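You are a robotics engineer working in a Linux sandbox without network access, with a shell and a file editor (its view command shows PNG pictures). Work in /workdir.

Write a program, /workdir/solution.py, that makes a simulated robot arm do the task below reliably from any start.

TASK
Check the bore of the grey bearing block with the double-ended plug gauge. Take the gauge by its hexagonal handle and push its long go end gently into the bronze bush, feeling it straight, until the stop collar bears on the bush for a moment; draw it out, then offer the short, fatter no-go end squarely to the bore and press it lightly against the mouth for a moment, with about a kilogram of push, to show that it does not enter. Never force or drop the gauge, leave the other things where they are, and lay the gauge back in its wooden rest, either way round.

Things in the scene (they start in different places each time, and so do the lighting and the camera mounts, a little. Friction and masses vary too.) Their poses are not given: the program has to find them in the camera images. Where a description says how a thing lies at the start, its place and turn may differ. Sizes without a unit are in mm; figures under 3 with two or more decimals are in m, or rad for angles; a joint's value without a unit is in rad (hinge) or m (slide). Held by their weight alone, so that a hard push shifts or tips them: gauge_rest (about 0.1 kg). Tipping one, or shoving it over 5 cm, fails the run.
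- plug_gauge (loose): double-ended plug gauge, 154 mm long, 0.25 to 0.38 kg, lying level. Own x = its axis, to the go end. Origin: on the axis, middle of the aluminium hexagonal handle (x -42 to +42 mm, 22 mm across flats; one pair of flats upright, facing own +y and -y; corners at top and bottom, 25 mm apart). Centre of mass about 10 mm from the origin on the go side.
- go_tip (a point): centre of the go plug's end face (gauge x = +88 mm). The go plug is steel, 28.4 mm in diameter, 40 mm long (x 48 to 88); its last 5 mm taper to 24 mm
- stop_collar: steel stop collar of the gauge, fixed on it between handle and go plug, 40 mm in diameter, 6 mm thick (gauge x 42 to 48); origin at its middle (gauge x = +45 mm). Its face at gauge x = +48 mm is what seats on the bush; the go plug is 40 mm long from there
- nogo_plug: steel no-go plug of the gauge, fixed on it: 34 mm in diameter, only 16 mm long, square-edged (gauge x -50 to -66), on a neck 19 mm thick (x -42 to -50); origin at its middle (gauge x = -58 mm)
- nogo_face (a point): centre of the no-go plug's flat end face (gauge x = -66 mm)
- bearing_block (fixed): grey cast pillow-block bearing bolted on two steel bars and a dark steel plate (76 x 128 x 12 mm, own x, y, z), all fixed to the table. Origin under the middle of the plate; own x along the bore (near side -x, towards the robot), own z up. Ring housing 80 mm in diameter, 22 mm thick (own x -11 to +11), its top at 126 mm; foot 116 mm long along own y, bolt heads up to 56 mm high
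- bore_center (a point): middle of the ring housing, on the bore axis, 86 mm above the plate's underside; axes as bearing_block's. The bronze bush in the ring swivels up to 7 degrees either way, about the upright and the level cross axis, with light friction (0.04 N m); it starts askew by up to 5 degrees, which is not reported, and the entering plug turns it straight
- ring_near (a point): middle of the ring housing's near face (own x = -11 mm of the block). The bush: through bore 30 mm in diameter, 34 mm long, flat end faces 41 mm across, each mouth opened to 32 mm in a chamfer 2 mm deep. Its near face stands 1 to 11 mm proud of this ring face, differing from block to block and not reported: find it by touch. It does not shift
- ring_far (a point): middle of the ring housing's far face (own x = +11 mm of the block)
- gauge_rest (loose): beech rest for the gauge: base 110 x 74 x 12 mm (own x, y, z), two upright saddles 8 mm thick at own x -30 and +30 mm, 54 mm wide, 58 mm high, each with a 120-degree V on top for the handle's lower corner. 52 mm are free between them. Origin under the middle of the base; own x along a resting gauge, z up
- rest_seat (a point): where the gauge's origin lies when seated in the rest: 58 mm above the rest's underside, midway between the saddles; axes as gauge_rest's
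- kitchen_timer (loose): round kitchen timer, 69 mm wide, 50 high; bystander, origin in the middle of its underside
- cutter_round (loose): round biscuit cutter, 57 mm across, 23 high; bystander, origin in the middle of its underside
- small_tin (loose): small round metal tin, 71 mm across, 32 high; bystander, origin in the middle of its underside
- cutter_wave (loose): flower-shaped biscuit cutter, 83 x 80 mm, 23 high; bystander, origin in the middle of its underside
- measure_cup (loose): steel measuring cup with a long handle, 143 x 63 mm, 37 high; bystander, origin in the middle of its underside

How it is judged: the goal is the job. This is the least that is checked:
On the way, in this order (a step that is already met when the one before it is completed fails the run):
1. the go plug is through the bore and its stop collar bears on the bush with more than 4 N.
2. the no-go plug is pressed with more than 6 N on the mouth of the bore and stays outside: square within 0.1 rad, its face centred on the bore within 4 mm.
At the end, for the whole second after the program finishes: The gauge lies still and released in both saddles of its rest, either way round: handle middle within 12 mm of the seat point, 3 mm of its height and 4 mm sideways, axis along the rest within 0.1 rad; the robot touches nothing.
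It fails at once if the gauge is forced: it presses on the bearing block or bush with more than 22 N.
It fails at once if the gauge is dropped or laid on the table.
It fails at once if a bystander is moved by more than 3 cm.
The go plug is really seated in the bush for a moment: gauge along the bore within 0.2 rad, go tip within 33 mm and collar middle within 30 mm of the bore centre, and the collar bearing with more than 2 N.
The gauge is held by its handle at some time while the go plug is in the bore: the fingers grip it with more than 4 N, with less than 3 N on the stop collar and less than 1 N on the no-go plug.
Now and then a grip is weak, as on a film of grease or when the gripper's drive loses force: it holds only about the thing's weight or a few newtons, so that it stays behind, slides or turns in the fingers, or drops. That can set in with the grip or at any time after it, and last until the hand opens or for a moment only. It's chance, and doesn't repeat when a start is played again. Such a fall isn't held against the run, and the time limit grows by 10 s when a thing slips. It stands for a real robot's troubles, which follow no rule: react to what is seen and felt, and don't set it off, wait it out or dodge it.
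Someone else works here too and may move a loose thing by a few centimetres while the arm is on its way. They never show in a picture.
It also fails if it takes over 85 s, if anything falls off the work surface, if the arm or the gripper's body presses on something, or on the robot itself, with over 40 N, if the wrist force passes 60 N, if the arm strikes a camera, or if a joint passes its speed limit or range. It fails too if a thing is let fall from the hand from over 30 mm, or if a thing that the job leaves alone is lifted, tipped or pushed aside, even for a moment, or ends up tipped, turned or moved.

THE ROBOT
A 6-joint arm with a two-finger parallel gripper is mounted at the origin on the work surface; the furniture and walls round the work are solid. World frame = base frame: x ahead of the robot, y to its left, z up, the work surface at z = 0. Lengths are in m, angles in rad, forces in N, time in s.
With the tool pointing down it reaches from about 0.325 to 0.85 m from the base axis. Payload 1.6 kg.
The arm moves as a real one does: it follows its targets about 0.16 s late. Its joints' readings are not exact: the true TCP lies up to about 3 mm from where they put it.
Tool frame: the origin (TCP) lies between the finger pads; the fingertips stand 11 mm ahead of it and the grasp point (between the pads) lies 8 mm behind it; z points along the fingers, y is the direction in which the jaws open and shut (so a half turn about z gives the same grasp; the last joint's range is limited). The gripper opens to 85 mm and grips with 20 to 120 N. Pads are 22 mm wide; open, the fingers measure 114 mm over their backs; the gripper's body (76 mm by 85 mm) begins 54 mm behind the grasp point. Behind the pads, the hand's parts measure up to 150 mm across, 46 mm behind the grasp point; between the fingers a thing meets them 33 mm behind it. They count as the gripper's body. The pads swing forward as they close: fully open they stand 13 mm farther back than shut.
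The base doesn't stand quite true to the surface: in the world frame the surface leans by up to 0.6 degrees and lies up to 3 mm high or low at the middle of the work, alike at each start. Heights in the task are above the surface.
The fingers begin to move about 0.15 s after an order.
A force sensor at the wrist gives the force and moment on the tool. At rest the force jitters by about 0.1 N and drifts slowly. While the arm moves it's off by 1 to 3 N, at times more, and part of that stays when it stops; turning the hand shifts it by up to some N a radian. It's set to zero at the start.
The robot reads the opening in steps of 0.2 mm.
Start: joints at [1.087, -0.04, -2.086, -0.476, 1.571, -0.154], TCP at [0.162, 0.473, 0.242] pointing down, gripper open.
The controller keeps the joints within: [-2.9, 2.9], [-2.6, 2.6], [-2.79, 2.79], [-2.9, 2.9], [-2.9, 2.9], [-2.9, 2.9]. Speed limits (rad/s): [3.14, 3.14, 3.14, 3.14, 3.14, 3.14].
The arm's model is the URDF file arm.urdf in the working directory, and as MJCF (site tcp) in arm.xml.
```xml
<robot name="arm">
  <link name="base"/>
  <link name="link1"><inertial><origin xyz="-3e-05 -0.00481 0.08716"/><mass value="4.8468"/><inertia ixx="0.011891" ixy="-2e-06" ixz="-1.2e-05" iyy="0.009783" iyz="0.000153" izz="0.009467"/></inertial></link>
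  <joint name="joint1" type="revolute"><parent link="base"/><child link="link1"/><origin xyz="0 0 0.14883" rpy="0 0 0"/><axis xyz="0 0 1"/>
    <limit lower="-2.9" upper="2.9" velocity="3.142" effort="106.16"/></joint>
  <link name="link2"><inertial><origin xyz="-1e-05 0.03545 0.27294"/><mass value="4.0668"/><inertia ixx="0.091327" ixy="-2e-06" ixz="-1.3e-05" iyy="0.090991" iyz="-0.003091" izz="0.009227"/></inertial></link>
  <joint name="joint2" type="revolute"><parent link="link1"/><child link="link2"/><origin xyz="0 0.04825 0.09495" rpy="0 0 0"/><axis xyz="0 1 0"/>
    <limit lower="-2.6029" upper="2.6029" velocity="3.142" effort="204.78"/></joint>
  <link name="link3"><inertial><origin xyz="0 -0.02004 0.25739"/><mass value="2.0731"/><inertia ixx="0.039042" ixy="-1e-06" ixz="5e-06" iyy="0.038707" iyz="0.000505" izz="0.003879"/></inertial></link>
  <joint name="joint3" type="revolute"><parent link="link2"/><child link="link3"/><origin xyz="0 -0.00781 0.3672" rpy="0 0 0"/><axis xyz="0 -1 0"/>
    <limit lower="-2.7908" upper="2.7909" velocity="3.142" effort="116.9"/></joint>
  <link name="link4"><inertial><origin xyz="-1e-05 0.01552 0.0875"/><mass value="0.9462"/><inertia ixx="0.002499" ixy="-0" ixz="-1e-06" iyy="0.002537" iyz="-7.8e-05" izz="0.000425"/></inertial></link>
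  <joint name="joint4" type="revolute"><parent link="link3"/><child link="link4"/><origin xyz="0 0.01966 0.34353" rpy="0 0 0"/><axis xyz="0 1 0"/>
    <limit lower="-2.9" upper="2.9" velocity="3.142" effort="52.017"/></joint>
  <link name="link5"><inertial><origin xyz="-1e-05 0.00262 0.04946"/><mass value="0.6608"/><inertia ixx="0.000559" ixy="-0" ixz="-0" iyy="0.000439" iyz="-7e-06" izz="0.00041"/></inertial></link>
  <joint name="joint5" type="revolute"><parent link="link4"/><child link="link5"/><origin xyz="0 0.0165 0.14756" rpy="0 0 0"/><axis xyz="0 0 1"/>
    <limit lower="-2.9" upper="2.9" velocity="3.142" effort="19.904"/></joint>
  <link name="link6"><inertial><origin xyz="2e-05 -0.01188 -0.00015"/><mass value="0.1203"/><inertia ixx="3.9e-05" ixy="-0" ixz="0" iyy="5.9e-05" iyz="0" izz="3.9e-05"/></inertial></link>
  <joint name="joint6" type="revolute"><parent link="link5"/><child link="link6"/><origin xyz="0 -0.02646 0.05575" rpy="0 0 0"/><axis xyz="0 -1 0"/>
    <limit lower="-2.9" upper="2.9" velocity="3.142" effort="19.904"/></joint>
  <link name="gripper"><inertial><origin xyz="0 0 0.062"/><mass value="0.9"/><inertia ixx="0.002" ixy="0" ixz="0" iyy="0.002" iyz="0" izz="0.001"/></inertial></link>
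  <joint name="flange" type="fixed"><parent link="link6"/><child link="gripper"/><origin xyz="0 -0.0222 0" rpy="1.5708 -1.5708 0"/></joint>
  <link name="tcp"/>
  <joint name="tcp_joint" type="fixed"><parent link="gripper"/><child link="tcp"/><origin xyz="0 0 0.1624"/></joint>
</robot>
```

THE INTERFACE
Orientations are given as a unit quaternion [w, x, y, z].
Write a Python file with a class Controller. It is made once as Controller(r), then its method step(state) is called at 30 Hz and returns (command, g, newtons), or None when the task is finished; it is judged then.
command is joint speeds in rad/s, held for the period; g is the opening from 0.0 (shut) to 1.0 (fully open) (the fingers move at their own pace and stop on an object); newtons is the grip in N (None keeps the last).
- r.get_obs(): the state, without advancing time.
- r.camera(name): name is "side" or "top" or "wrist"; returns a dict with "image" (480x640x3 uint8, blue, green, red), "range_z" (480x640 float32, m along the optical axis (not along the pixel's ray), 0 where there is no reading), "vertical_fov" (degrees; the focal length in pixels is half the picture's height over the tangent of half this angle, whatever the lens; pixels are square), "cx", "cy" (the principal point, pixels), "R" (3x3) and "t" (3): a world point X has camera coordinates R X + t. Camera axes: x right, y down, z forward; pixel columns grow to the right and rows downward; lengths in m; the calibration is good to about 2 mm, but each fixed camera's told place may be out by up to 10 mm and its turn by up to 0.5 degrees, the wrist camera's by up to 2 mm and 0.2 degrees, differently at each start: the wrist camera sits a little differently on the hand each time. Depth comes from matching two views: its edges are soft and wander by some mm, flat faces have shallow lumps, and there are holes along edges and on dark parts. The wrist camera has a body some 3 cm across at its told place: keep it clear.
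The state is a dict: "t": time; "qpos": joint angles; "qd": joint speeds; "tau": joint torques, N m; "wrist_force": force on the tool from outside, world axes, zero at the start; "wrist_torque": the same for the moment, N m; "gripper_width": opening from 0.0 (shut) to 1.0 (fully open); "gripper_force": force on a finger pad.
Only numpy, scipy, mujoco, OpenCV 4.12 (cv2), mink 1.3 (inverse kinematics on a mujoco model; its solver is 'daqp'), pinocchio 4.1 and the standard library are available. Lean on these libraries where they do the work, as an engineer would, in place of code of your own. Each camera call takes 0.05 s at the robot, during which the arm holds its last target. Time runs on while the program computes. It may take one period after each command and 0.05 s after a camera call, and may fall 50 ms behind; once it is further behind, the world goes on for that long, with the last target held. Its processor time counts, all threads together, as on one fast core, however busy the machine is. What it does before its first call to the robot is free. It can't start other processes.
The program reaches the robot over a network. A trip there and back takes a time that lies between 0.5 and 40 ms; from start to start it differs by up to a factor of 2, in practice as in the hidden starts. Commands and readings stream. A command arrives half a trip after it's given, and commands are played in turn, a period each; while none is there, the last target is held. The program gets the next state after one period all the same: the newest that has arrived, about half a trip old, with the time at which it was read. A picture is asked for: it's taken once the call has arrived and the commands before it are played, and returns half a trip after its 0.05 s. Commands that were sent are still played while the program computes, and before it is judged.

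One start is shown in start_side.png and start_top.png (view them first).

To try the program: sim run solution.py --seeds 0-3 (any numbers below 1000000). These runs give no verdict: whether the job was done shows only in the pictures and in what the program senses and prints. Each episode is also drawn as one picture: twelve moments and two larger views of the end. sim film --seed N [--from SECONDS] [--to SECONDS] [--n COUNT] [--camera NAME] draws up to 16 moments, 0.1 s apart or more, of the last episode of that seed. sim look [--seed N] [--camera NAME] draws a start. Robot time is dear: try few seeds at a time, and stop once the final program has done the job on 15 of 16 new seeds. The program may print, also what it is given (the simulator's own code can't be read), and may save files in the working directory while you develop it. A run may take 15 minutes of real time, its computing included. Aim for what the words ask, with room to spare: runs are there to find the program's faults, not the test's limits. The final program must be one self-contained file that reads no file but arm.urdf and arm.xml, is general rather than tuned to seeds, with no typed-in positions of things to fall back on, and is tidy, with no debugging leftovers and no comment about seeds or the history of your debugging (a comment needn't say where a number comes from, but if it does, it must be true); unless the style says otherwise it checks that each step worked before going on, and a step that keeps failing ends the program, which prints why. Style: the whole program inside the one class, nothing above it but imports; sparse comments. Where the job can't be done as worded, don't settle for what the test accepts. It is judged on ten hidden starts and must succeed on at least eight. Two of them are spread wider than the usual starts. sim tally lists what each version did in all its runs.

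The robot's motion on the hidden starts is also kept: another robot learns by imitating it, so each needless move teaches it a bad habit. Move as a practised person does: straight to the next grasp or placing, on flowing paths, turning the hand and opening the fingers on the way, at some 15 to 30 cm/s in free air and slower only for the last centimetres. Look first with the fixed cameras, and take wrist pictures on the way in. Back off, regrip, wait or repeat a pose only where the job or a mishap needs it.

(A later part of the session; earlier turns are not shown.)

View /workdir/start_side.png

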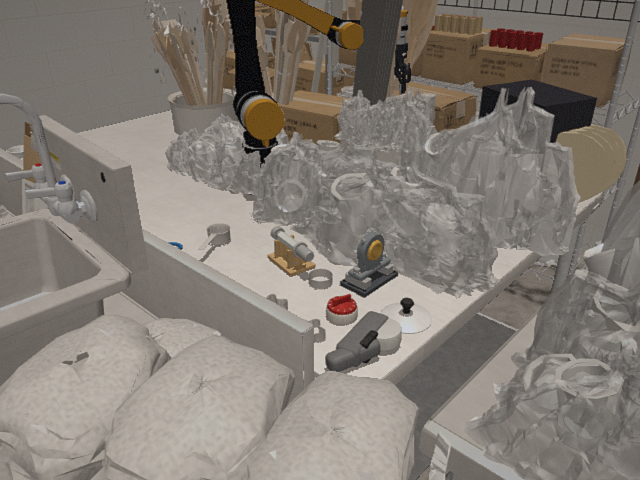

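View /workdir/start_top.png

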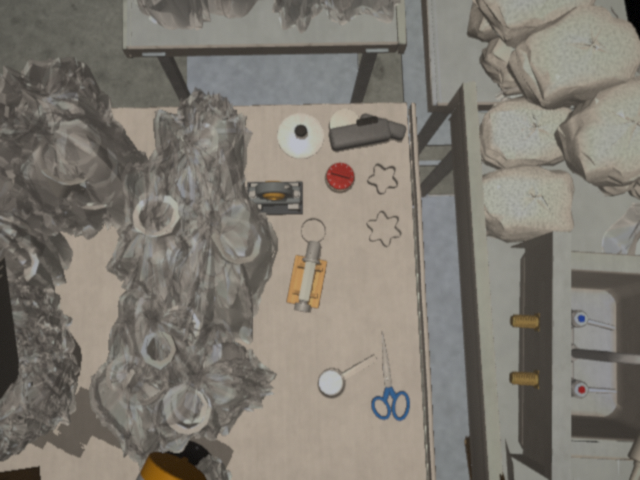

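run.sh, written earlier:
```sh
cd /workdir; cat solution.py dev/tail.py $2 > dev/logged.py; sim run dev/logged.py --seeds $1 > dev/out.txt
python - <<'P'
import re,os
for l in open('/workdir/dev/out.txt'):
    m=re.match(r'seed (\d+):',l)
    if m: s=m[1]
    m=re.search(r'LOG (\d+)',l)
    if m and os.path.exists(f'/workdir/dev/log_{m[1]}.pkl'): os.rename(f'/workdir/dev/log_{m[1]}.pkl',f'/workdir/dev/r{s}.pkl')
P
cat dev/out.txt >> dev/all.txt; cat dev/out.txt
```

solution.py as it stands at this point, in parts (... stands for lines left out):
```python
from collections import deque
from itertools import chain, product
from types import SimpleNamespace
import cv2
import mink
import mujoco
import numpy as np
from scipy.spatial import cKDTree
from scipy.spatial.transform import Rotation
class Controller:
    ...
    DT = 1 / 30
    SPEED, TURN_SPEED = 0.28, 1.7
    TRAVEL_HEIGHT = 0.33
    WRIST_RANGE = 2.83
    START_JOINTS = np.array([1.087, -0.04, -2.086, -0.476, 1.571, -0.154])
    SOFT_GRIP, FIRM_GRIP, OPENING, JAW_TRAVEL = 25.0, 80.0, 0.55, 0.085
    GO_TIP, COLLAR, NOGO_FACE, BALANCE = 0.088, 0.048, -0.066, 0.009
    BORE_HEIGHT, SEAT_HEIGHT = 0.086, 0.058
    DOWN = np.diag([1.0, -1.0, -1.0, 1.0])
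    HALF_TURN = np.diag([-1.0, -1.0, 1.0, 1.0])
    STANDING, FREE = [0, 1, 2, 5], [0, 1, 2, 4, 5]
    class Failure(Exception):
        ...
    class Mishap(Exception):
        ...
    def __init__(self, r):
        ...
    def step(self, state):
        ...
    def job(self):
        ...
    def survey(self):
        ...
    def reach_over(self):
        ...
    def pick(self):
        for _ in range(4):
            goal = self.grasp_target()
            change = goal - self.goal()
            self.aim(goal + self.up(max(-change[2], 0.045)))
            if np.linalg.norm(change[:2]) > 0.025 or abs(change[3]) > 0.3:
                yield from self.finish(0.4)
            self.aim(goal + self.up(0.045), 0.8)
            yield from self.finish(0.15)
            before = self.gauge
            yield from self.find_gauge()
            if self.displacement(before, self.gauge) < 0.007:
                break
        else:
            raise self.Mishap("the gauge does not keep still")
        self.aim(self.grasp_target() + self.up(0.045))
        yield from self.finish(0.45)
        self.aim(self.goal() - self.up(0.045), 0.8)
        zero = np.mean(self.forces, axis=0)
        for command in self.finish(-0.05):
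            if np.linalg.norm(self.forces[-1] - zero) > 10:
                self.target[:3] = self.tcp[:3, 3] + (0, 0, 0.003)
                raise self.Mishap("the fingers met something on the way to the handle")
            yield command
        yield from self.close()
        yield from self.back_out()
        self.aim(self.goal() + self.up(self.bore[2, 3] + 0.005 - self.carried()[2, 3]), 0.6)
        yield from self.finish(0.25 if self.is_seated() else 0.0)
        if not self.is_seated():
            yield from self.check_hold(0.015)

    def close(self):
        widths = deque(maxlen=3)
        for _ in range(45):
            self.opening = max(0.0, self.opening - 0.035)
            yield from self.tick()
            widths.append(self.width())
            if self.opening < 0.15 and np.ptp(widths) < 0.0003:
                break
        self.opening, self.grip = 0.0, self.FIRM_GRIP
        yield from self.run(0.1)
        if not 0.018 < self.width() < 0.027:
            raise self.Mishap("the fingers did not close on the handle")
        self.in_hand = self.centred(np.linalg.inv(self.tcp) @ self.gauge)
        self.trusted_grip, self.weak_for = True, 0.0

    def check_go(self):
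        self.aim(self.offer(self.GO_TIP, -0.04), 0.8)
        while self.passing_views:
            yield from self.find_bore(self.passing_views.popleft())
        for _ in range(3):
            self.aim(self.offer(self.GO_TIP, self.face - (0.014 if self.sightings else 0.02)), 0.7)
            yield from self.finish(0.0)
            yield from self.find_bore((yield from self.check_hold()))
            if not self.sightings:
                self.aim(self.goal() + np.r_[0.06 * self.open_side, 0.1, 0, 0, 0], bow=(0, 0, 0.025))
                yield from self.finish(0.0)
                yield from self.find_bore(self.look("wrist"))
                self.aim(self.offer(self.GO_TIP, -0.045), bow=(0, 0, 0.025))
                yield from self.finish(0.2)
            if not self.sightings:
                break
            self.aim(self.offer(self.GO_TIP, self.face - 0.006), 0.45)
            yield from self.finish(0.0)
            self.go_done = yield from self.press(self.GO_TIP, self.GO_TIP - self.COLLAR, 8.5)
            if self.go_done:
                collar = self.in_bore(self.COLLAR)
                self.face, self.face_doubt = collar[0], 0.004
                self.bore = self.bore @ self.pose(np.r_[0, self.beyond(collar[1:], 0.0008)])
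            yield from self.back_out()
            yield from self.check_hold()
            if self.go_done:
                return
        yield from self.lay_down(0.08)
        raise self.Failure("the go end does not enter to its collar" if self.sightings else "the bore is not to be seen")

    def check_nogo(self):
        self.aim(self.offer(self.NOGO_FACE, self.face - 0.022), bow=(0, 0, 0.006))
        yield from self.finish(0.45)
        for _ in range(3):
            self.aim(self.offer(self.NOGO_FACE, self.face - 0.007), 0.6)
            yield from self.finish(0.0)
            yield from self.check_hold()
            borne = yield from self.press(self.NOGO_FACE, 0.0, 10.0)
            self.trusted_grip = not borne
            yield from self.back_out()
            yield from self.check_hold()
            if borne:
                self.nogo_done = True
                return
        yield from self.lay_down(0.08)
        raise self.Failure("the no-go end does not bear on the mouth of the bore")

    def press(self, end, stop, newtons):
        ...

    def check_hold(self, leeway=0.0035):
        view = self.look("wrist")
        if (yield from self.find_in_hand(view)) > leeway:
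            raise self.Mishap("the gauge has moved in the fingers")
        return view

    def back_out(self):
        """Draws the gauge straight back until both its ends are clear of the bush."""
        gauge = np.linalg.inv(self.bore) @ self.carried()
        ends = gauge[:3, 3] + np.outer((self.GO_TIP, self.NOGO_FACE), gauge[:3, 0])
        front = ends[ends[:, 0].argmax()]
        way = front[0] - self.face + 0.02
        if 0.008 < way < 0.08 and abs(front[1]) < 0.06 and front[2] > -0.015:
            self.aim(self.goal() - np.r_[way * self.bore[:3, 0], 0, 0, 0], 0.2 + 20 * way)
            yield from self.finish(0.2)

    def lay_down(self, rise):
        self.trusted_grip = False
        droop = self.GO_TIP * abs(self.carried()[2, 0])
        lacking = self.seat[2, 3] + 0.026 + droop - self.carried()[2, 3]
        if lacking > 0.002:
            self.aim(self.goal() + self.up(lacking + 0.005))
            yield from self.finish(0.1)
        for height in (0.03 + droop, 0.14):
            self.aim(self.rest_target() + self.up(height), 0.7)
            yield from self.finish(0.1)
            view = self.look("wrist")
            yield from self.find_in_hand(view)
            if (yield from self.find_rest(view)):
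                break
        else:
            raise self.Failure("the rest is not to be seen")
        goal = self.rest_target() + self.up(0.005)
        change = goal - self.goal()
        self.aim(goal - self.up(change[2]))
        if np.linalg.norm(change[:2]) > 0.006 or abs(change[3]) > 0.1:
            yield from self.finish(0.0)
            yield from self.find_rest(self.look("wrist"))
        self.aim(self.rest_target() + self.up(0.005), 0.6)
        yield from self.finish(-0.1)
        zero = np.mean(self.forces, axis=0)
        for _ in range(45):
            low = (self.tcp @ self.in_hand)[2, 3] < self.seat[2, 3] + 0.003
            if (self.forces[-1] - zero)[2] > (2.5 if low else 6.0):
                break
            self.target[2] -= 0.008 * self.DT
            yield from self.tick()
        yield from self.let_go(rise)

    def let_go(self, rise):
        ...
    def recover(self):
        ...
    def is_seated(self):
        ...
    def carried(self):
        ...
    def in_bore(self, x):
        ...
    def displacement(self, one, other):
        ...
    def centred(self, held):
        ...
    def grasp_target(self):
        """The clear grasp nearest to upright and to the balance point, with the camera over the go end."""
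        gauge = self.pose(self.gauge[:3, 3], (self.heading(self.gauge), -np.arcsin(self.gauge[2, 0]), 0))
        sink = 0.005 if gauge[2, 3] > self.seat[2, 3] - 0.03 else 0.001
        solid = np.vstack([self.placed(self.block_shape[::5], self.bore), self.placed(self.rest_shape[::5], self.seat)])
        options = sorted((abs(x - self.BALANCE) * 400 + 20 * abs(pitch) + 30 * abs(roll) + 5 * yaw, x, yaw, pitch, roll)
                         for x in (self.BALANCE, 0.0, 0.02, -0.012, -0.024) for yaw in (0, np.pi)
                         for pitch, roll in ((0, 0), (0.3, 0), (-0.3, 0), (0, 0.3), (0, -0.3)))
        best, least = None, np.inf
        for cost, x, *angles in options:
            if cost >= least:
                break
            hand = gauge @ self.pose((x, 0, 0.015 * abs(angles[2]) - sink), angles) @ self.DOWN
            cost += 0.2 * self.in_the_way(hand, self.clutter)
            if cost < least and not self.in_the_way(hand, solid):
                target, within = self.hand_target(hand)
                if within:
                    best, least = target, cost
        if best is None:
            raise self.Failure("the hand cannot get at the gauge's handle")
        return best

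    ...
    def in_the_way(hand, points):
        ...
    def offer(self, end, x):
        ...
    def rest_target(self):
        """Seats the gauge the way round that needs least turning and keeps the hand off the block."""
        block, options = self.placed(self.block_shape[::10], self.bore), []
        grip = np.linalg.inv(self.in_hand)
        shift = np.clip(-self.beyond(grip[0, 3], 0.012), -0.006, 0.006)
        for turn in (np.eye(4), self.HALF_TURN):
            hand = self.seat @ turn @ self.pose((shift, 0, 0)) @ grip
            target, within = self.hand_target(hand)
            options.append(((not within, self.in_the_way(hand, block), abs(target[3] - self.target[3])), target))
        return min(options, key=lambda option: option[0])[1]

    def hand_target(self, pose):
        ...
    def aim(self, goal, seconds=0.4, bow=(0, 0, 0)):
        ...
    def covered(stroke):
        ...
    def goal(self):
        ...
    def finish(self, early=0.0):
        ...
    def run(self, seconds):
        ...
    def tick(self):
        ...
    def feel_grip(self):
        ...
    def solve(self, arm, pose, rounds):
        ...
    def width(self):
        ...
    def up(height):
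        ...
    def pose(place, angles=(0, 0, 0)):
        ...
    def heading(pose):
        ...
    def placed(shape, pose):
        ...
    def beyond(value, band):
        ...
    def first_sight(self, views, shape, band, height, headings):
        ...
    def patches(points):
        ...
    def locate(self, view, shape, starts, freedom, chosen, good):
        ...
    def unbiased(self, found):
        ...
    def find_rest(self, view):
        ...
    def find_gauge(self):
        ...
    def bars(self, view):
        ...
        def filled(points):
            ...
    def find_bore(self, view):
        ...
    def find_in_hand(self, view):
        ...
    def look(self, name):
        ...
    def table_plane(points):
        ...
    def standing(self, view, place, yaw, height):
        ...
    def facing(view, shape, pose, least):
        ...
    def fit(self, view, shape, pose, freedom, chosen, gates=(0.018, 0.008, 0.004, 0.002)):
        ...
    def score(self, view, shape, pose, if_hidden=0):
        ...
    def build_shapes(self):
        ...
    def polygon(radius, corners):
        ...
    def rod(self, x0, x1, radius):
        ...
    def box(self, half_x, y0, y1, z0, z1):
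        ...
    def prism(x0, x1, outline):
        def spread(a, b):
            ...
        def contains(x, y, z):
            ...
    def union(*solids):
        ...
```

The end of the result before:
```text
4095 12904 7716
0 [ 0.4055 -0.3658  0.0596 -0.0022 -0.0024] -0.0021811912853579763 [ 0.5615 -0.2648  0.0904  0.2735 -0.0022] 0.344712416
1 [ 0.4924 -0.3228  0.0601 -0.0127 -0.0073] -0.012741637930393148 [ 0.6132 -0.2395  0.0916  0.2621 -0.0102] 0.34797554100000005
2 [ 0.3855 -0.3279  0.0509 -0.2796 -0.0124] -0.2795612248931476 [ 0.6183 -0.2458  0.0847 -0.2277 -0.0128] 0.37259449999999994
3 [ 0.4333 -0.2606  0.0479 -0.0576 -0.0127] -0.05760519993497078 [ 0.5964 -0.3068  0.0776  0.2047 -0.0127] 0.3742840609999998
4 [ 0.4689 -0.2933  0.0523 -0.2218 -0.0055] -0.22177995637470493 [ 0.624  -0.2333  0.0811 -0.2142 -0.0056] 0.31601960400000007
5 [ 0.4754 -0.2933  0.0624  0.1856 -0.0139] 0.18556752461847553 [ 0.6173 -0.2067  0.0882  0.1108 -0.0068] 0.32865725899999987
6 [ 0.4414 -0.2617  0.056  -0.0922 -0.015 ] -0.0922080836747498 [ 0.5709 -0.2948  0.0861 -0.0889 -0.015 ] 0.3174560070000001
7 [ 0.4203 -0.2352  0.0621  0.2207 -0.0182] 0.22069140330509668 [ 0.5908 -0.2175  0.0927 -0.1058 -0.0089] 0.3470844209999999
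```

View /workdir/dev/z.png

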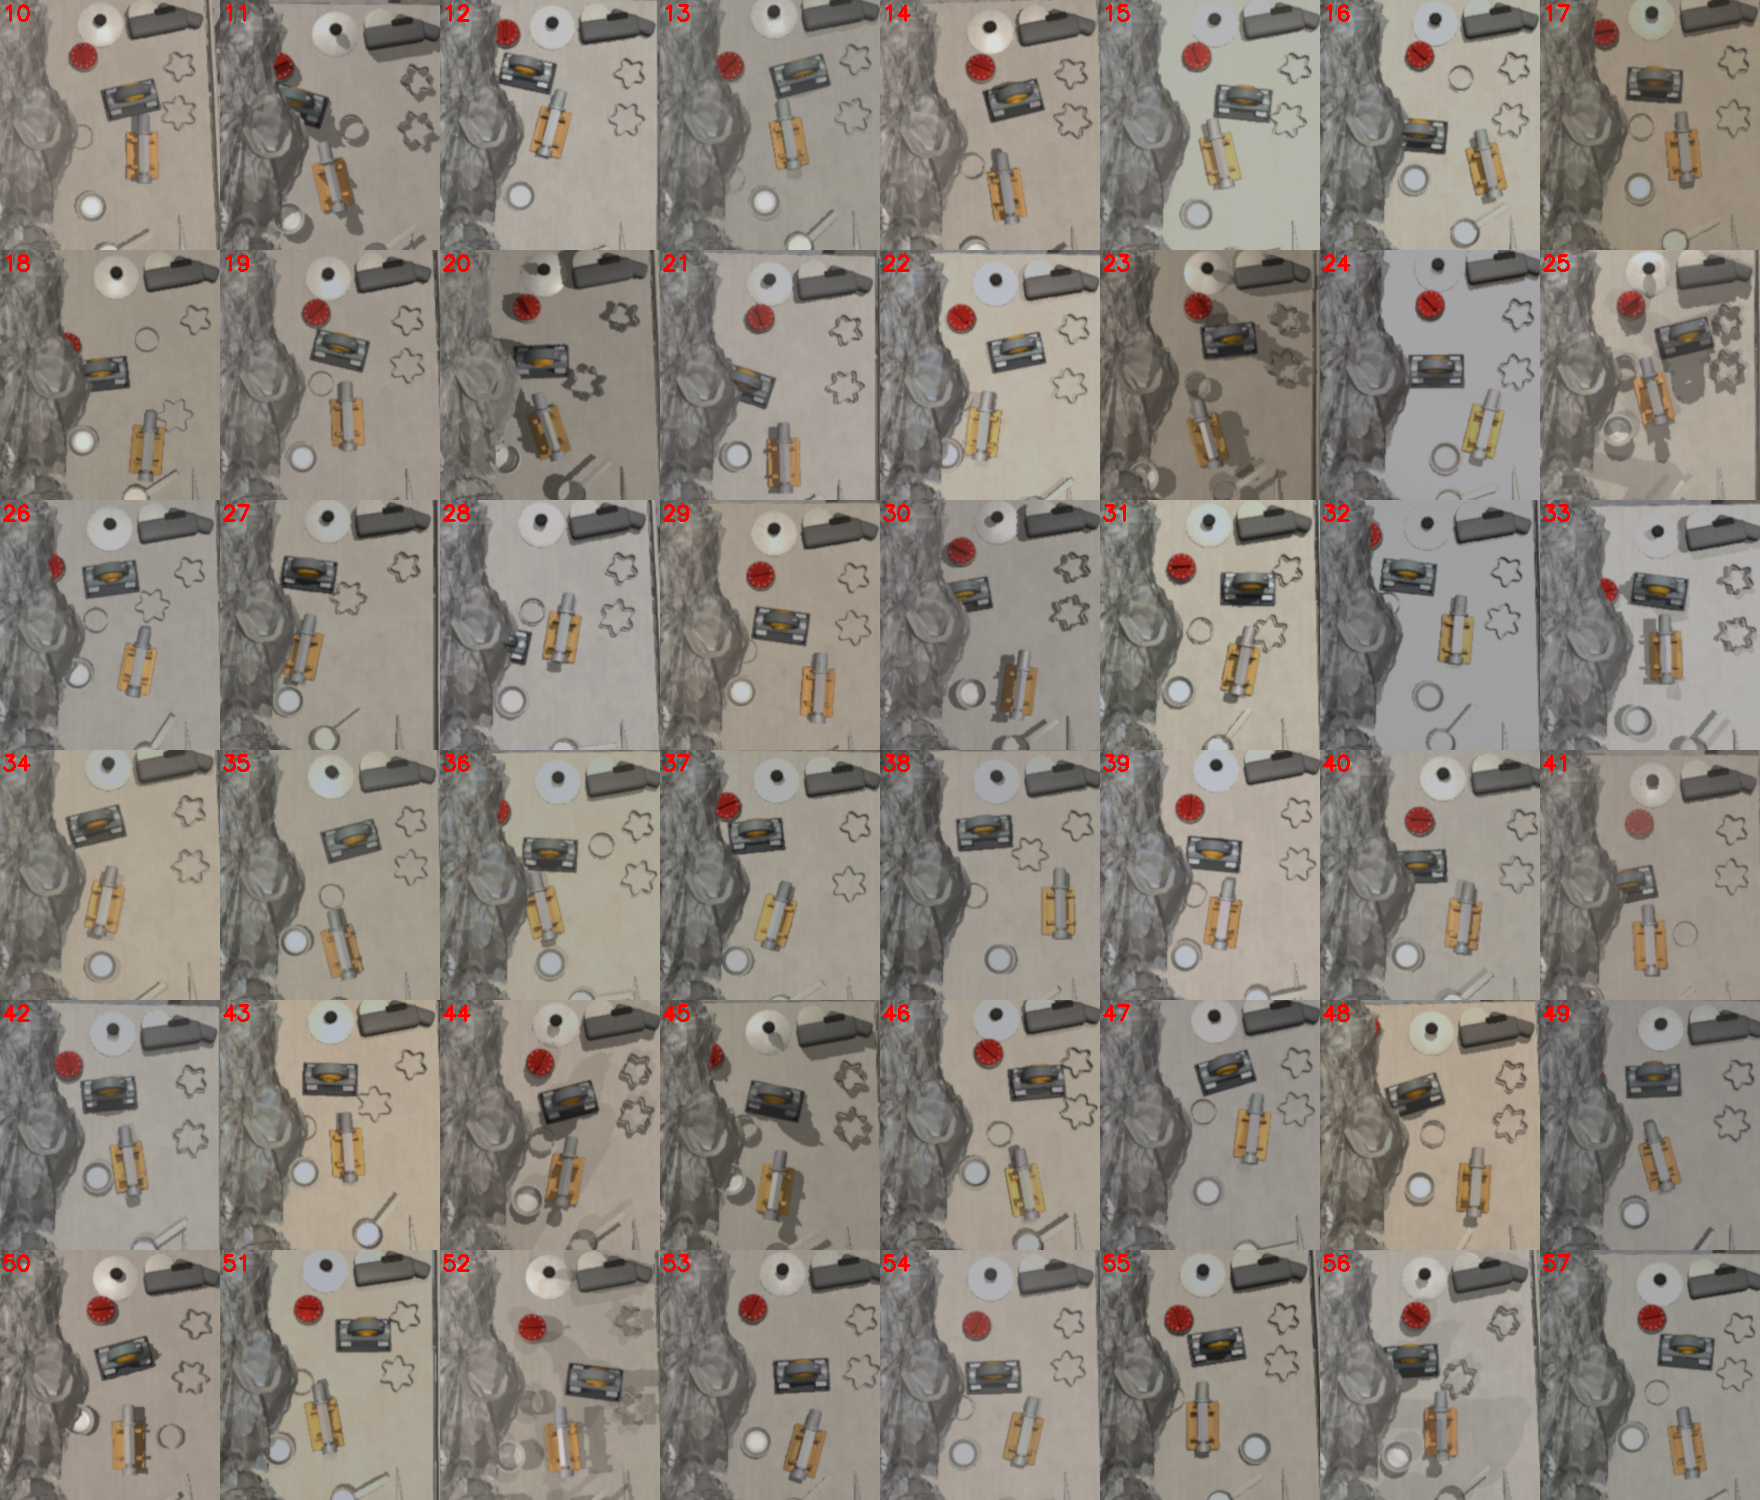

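```bash
cd /workdir; cp dev/ed.py dev/edit3.py; cat >> dev/edit3.py <<'EOF'
rep('''        self.aim(self.offer(self.GO_TIP, -0.04), 0.8)
''','''        self.carry(self.offer(self.GO_TIP, -0.038))
''')
rep('''        while self.passing_views:
            yield from self.find_bore(self.passing_views.popleft())
''','')
rep('''        self.opening, self.grip = 0.0, self.FIRM_GRIP
        yield from self.run(0.1)
''','''        self.opening, self.grip = 0.0, self.FIRM_GRIP
        yield from self.run(0.05)
''')
rep('''        yield from self.close()
''','''        while self.passing_views and not self.go_done:
            yield from self.find_bore(self.passing_views.popleft())
        yield from self.close()
''')
rep("for command in self.finish(-0.05):","for command in self.finish(0.0):")
rep("self.aim(self.offer(self.NOGO_FACE, self.face - 0.022), bow=(0, 0, 0.006))","self.carry(self.offer(self.NOGO_FACE, self.face - 0.022))")
rep("self.aim(self.rest_target() + self.up(height), 0.7)","self.carry(self.rest_target() + self.up(height))")
rep("    def back_out",'''    def carry(self, goal):
        """Aims the held gauge at a goal on the flattest arc that passes clear of the block."""
        start, block = self.goal(), self.placed(self.block_shape[::4], self.bore)
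        tree = cKDTree(block)

        def room(share, bow):
            target = start + share * (goal - start)
            hand = self.pose(target[:3] + 4 * share * (1 - share) * bow, target[3:]) @ self.DOWN
            gauge = self.placed(self.gauge_shape[::20], hand @ self.in_hand)
            return 0.0 if self.in_the_way(hand, block) else tree.query(gauge, distance_upper_bound=0.015)[0].min()

        needed = 0.8 * min(0.015, room(0, 0), room(1, 0))
        side = np.sign(((start + goal)[:3] / 2 - self.bore[:3, 3]) @ self.bore[:3, 1])
        arcs = product((0, -0.015, -0.03, -0.05, -0.07), (0, 0.02 * side, 0.04 * side), (0.005, 0.04, 0.12))
        for arc in sorted(arcs, key=np.linalg.norm):
            bow = self.bore[:3, :3] @ arc
            if all(room(share, bow) >= needed for share in np.linspace(0.06, 0.94, 14)):
                return self.aim(goal, 0.8, bow)
        raise self.Failure("there is no clear way past the bearing block")

    def back_out''')
rep('''        for turn in (np.eye(4), self.HALF_TURN):
            hand = self.seat @ turn @ self.pose((shift, 0, 0)) @ grip
            target, within = self.hand_target(hand)
            options.append(((not within, self.in_the_way(hand, block), abs(target[3] - self.target[3])), target))
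        return min(options, key=lambda option: option[0])[1]
''','''        for roll in (0, 0.15, -0.15, 0.3, -0.3):
            hands = [self.seat @ turn @ self.pose((shift, 0, 0), (0, 0, roll)) @ grip
                     for turn in (np.eye(4), self.HALF_TURN)]
            options = [self.hand_target(hand) for hand in hands if not self.in_the_way(hand, block)]
            targets = [target for target, within in options if within]
            if targets:
                return min(targets, key=lambda target: abs(target[3] - self.target[3]))
        raise self.Failure("the hand cannot get at the rest")
''')
rep("block, options = self.placed(self.block_shape[::10], self.bore), []","block = self.placed(self.block_shape[::10], self.bore)")
rep("(-0.3, 0), (0, 0.3)","(-0.3, 0), (0, 0.15), (0, -0.15), (0, 0.3)")
open('/workdir/solution.py','w').write(s)
EOF
python dev/edit3.py; bash dev/run.sh 28,11,21,10
```

```text
seed 28: ran (8.88 s, 0.28 s of it while the program computed)
  peaks (forces smoothed over 0.04 s; joint_speed as a share of its limit): {'wrist_N': 4.79, 'joint_speed': 0.24}
  printed:
    4.7 rest [ 0.4943 -0.3208  0.0607 -0.1936 -0.0066] 0.82 [ 37.   5. 159.]
    4.7 gauge [ 0.497  -0.3226  0.0602 -0.1666 -0.0068] 0.84 [ 23.  61. 180.]
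    5.4 rest [ 0.4942 -0.3223  0.0601 -0.1592 -0.0071] 0.90 [117.  13. 357.]
    5.5 gauge [ 0.497  -0.3226  0.0599 -0.1668 -0.0038] 0.91 [ 27.  93. 225.]
    6.4 block [ 0.0135  0.3277  0.0894 -0.1177 -0.0072] 0.00 [0. 0. 0.]
    6.6 block [ 0.0135  0.3278  0.0883 -0.1177 -0.0074] 0.00 [0. 0. 0.]
    Stopped: there is no clear way past the bearing block
    LOG 2019
seed 11: ran (29.78 s, 0.28 s of it while the program computed)
  peaks (forces smoothed over 0.04 s; joint_speed as a share of its limit): {'wrist_N': 10.33, 'joint_speed': 0.54}
  printed:
    4.4 rest [ 0.4065 -0.2775  0.0593  0.2376 -0.0071] 0.85 [ 38.   4. 154.]
    4.5 gauge [ 0.4075 -0.2775  0.0592  0.2554 -0.0042] 0.84 [ 23.  66. 173.]
    5.2 rest [ 0.4069 -0.278   0.0592  0.2567 -0.0068] 0.88 [134.  14. 354.]
    5.2 gauge [ 0.4084 -0.2776  0.059   0.2571 -0.0043] 0.92 [ 36.  90. 240.]
    6.1 block [ 0.5849 -0.194   0.0889 -0.2384 -0.0042] 0.76 [  4.  14. 103.]
    6.2 block [ 0.5864 -0.1951  0.0886 -0.2728 -0.0041] 0.41 [ 2.  4. 67.]
    8.1 hold 0.0000 [-0.009  -0.005   0.0003] bias 0.0000 gf 80 None
    8.2 block [ 0.586  -0.1946  0.0886 -0.2567 -0.0027] 0.74 [ 31.   5. 233.]
    PRESS 8.7-16.6 True face -0.0143 tip [39.9 -0.3 -1. ] peak [10.2  2.7  3.6] end [-10.    0.7   3.4]
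    17.8 hold 0.0000 [-0.009  -0.005   0.0003] bias 0.0000 gf 80 None
    20.5 hold 0.0000 [-0.009  -0.005   0.0003] bias 0.0000 gf 80 None
    PRESS 20.5-24.1 True face -0.0144 tip [ 4.2 -0.  -1.8] peak [10.5  1.1  1.5] end [-10.4   0.7   1.3]
    24.7 hold 0.0000 [-0.009  -0.005   0.0003] bias 0.0000 gf 80 None
    25.8 hold 0.0003 [-0.009 -0.005 -0.003] bias 0.0011 gf 80 0.92
    25.8 rest [ 0.4098 -0.2743  0.0591  0.275  -0.0098] 0.76 [ 16.   3. 306.]
    28.4 rest [ 0.4093 -0.2744  0.0592  0.2659 -0.0091] 0.89 [109.  13. 333.]
    28.5 gauge [ 0.4091 -0.2743  0.059  -2.8624  0.0113] 0.92 [ 34.  98. 246.]
    Bore checked: the go end enters to its collar, the no-go end does not.
    LOG 2022
seed 21: ran (31.39 s, 0.38 s of it while the program computed)
  peaks (forces smoothed over 0.04 s; joint_speed as a share of its limit): {'wrist_N': 10.32, 'joint_speed': 0.54}
  printed:
    4.7 rest [ 0.3396 -0.3245  0.0591  0.0598 -0.0068] 0.85 [ 37.   6. 150.]
    4.7 gauge [ 0.3392 -0.3238  0.0591  0.0672 -0.0048] 0.85 [ 24.  48. 150.]
    5.4 rest [ 0.3397 -0.3235  0.0592  0.0489 -0.007 ] 0.89 [120.  14. 348.]
    5.5 gauge [ 0.3389 -0.3242  0.059   0.0646 -0.004 ] 0.92 [ 28.  85. 221.]
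    6.3 block [ 0.5149 -0.2274  0.089  -0.2537 -0.0047] 0.86 [ 38.  50. 167.]
    6.5 block [ 0.5152 -0.2282  0.0889 -0.2854 -0.0045] 0.61 [  9.  14. 118.]
    8.5 hold 0.0003 [-0.0088 -0.0051 -0.0022] bias 0.0006 gf 80 0.90
    8.6 block [ 0.5118 -0.2255  0.0889 -0.1305 -0.0044] 0.72 [ 16.   6. 107.]
    PRESS 9.0-19.0 True face -0.0120 tip [42.  -1.9  1.8] peak [9.7 3.7 4.8] end [-9.6  0.3  4.2]
    20.3 hold 0.0033 [-0.0089 -0.0021 -0.0064] bias 0.0005 gf 85 0.93
    23.0 hold 0.0003 [-0.0089 -0.002  -0.004 ] bias 0.0006 gf 85 0.92
    PRESS 23.0-25.8 True face -0.0100 tip [-0.3 -1.4 -1.7] peak [10.4  1.   1.9] end [-10.2   0.7   1.8]
    26.3 hold 0.0002 [-0.0087 -0.0021 -0.0059] bias 0.0005 gf 85 0.92
    27.4 hold 0.0001 [-0.0089 -0.0021 -0.0057] bias 0.0004 gf 85 0.94
    27.4 rest [ 0.3394 -0.3237  0.0591  0.0684 -0.0088] 0.76 [ 19.  37. 265.]
    30.1 rest [ 0.3392 -0.3238  0.0591  0.071  -0.0068] 0.89 [105.  14. 342.]
    30.1 gauge [ 0.3396 -0.3235  0.059  -3.0683  0.0089] 0.89 [ 28.  91. 223.]
    Bore checked: the go end enters to its collar, the no-go end does not.
    LOG 2026
seed 10: ran (30.02 s, 0.33 s of it while the program computed)
  peaks (forces smoothed over 0.04 s; joint_speed as a share of its limit): {'wrist_N': 9.94, 'joint_speed': 0.54}
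  printed:
    4.9 rest [ 0.4433 -0.3689  0.0571 -0.0066 -0.0059] 0.87 [ 44.   5. 157.]
    4.9 gauge [ 0.4417 -0.3682  0.0571 -0.0077 -0.0071] 0.81 [ 21.  62. 170.]
    5.7 rest [ 0.4431 -0.3691  0.0576 -0.003  -0.0064] 0.89 [124.  14. 364.]
    5.7 gauge [ 0.4425 -0.3691  0.0577 -0.0096 -0.004 ] 0.88 [ 29.  92. 222.]
    6.6 block [ 0.5747 -0.3449  0.0863  0.2188 -0.008 ] 0.80 [ 70.  33. 199.]
    6.6 block [ 0.5746 -0.3449  0.0867  0.217  -0.0083] 0.87 [198.  11. 363.]
    8.4 hold 0.0006 [-0.0087 -0.0051 -0.0025] bias -0.0008 gf 80 0.94
    8.5 block [ 0.5744 -0.3459  0.0867  0.2182 -0.0075] 0.81 [191.   5. 246.]
    PRESS 8.9-17.1 True face -0.0148 tip [40.1 -1.6 -0.8] peak [8.  5.4 2.9] end [-7.9  1.   2.8]
    18.5 hold 0.0000 [-0.0088 -0.0051 -0.0027] bias -0.0009 gf 80 0.94
    21.2 hold 0.0001 [-0.0087 -0.0051 -0.0014] bias -0.0009 gf 80 0.93
    PRESS 21.2-24.6 True face -0.0147 tip [ 3.4 -1.4 -1. ] peak [10.1  1.1  1.7] end [-9.9  0.8  1.3]
    25.2 hold 0.0001 [-0.0087 -0.0051 -0.0017] bias -0.0009 gf 80 0.94
    26.1 hold 0.0002 [-0.0087 -0.0052 -0.0025] bias -0.0008 gf 80 0.93
    26.1 rest [ 0.4447 -0.37    0.0576 -0.0381 -0.006 ] 0.83 [  5.   2. 344.]
    28.7 rest [ 0.4456 -0.3704  0.0575 -0.0261 -0.0057] 0.91 [131.  12. 342.]
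    28.7 gauge [ 0.445  -0.3701  0.0576  3.107   0.0099] 0.91 [ 33.  87. 218.]
    Bore checked: the go end enters to its collar, the no-go end does not.
    LOG 2023
seed 10 drawn, picture: /workdir/pics/film_19_10.png
seed 11 drawn, picture: /workdir/pics/film_19_11.png
seed 21 drawn, picture: /workdir/pics/film_19_21.png
seed 28 drawn, picture: /workdir/pics/film_19_28.png
4 run
```

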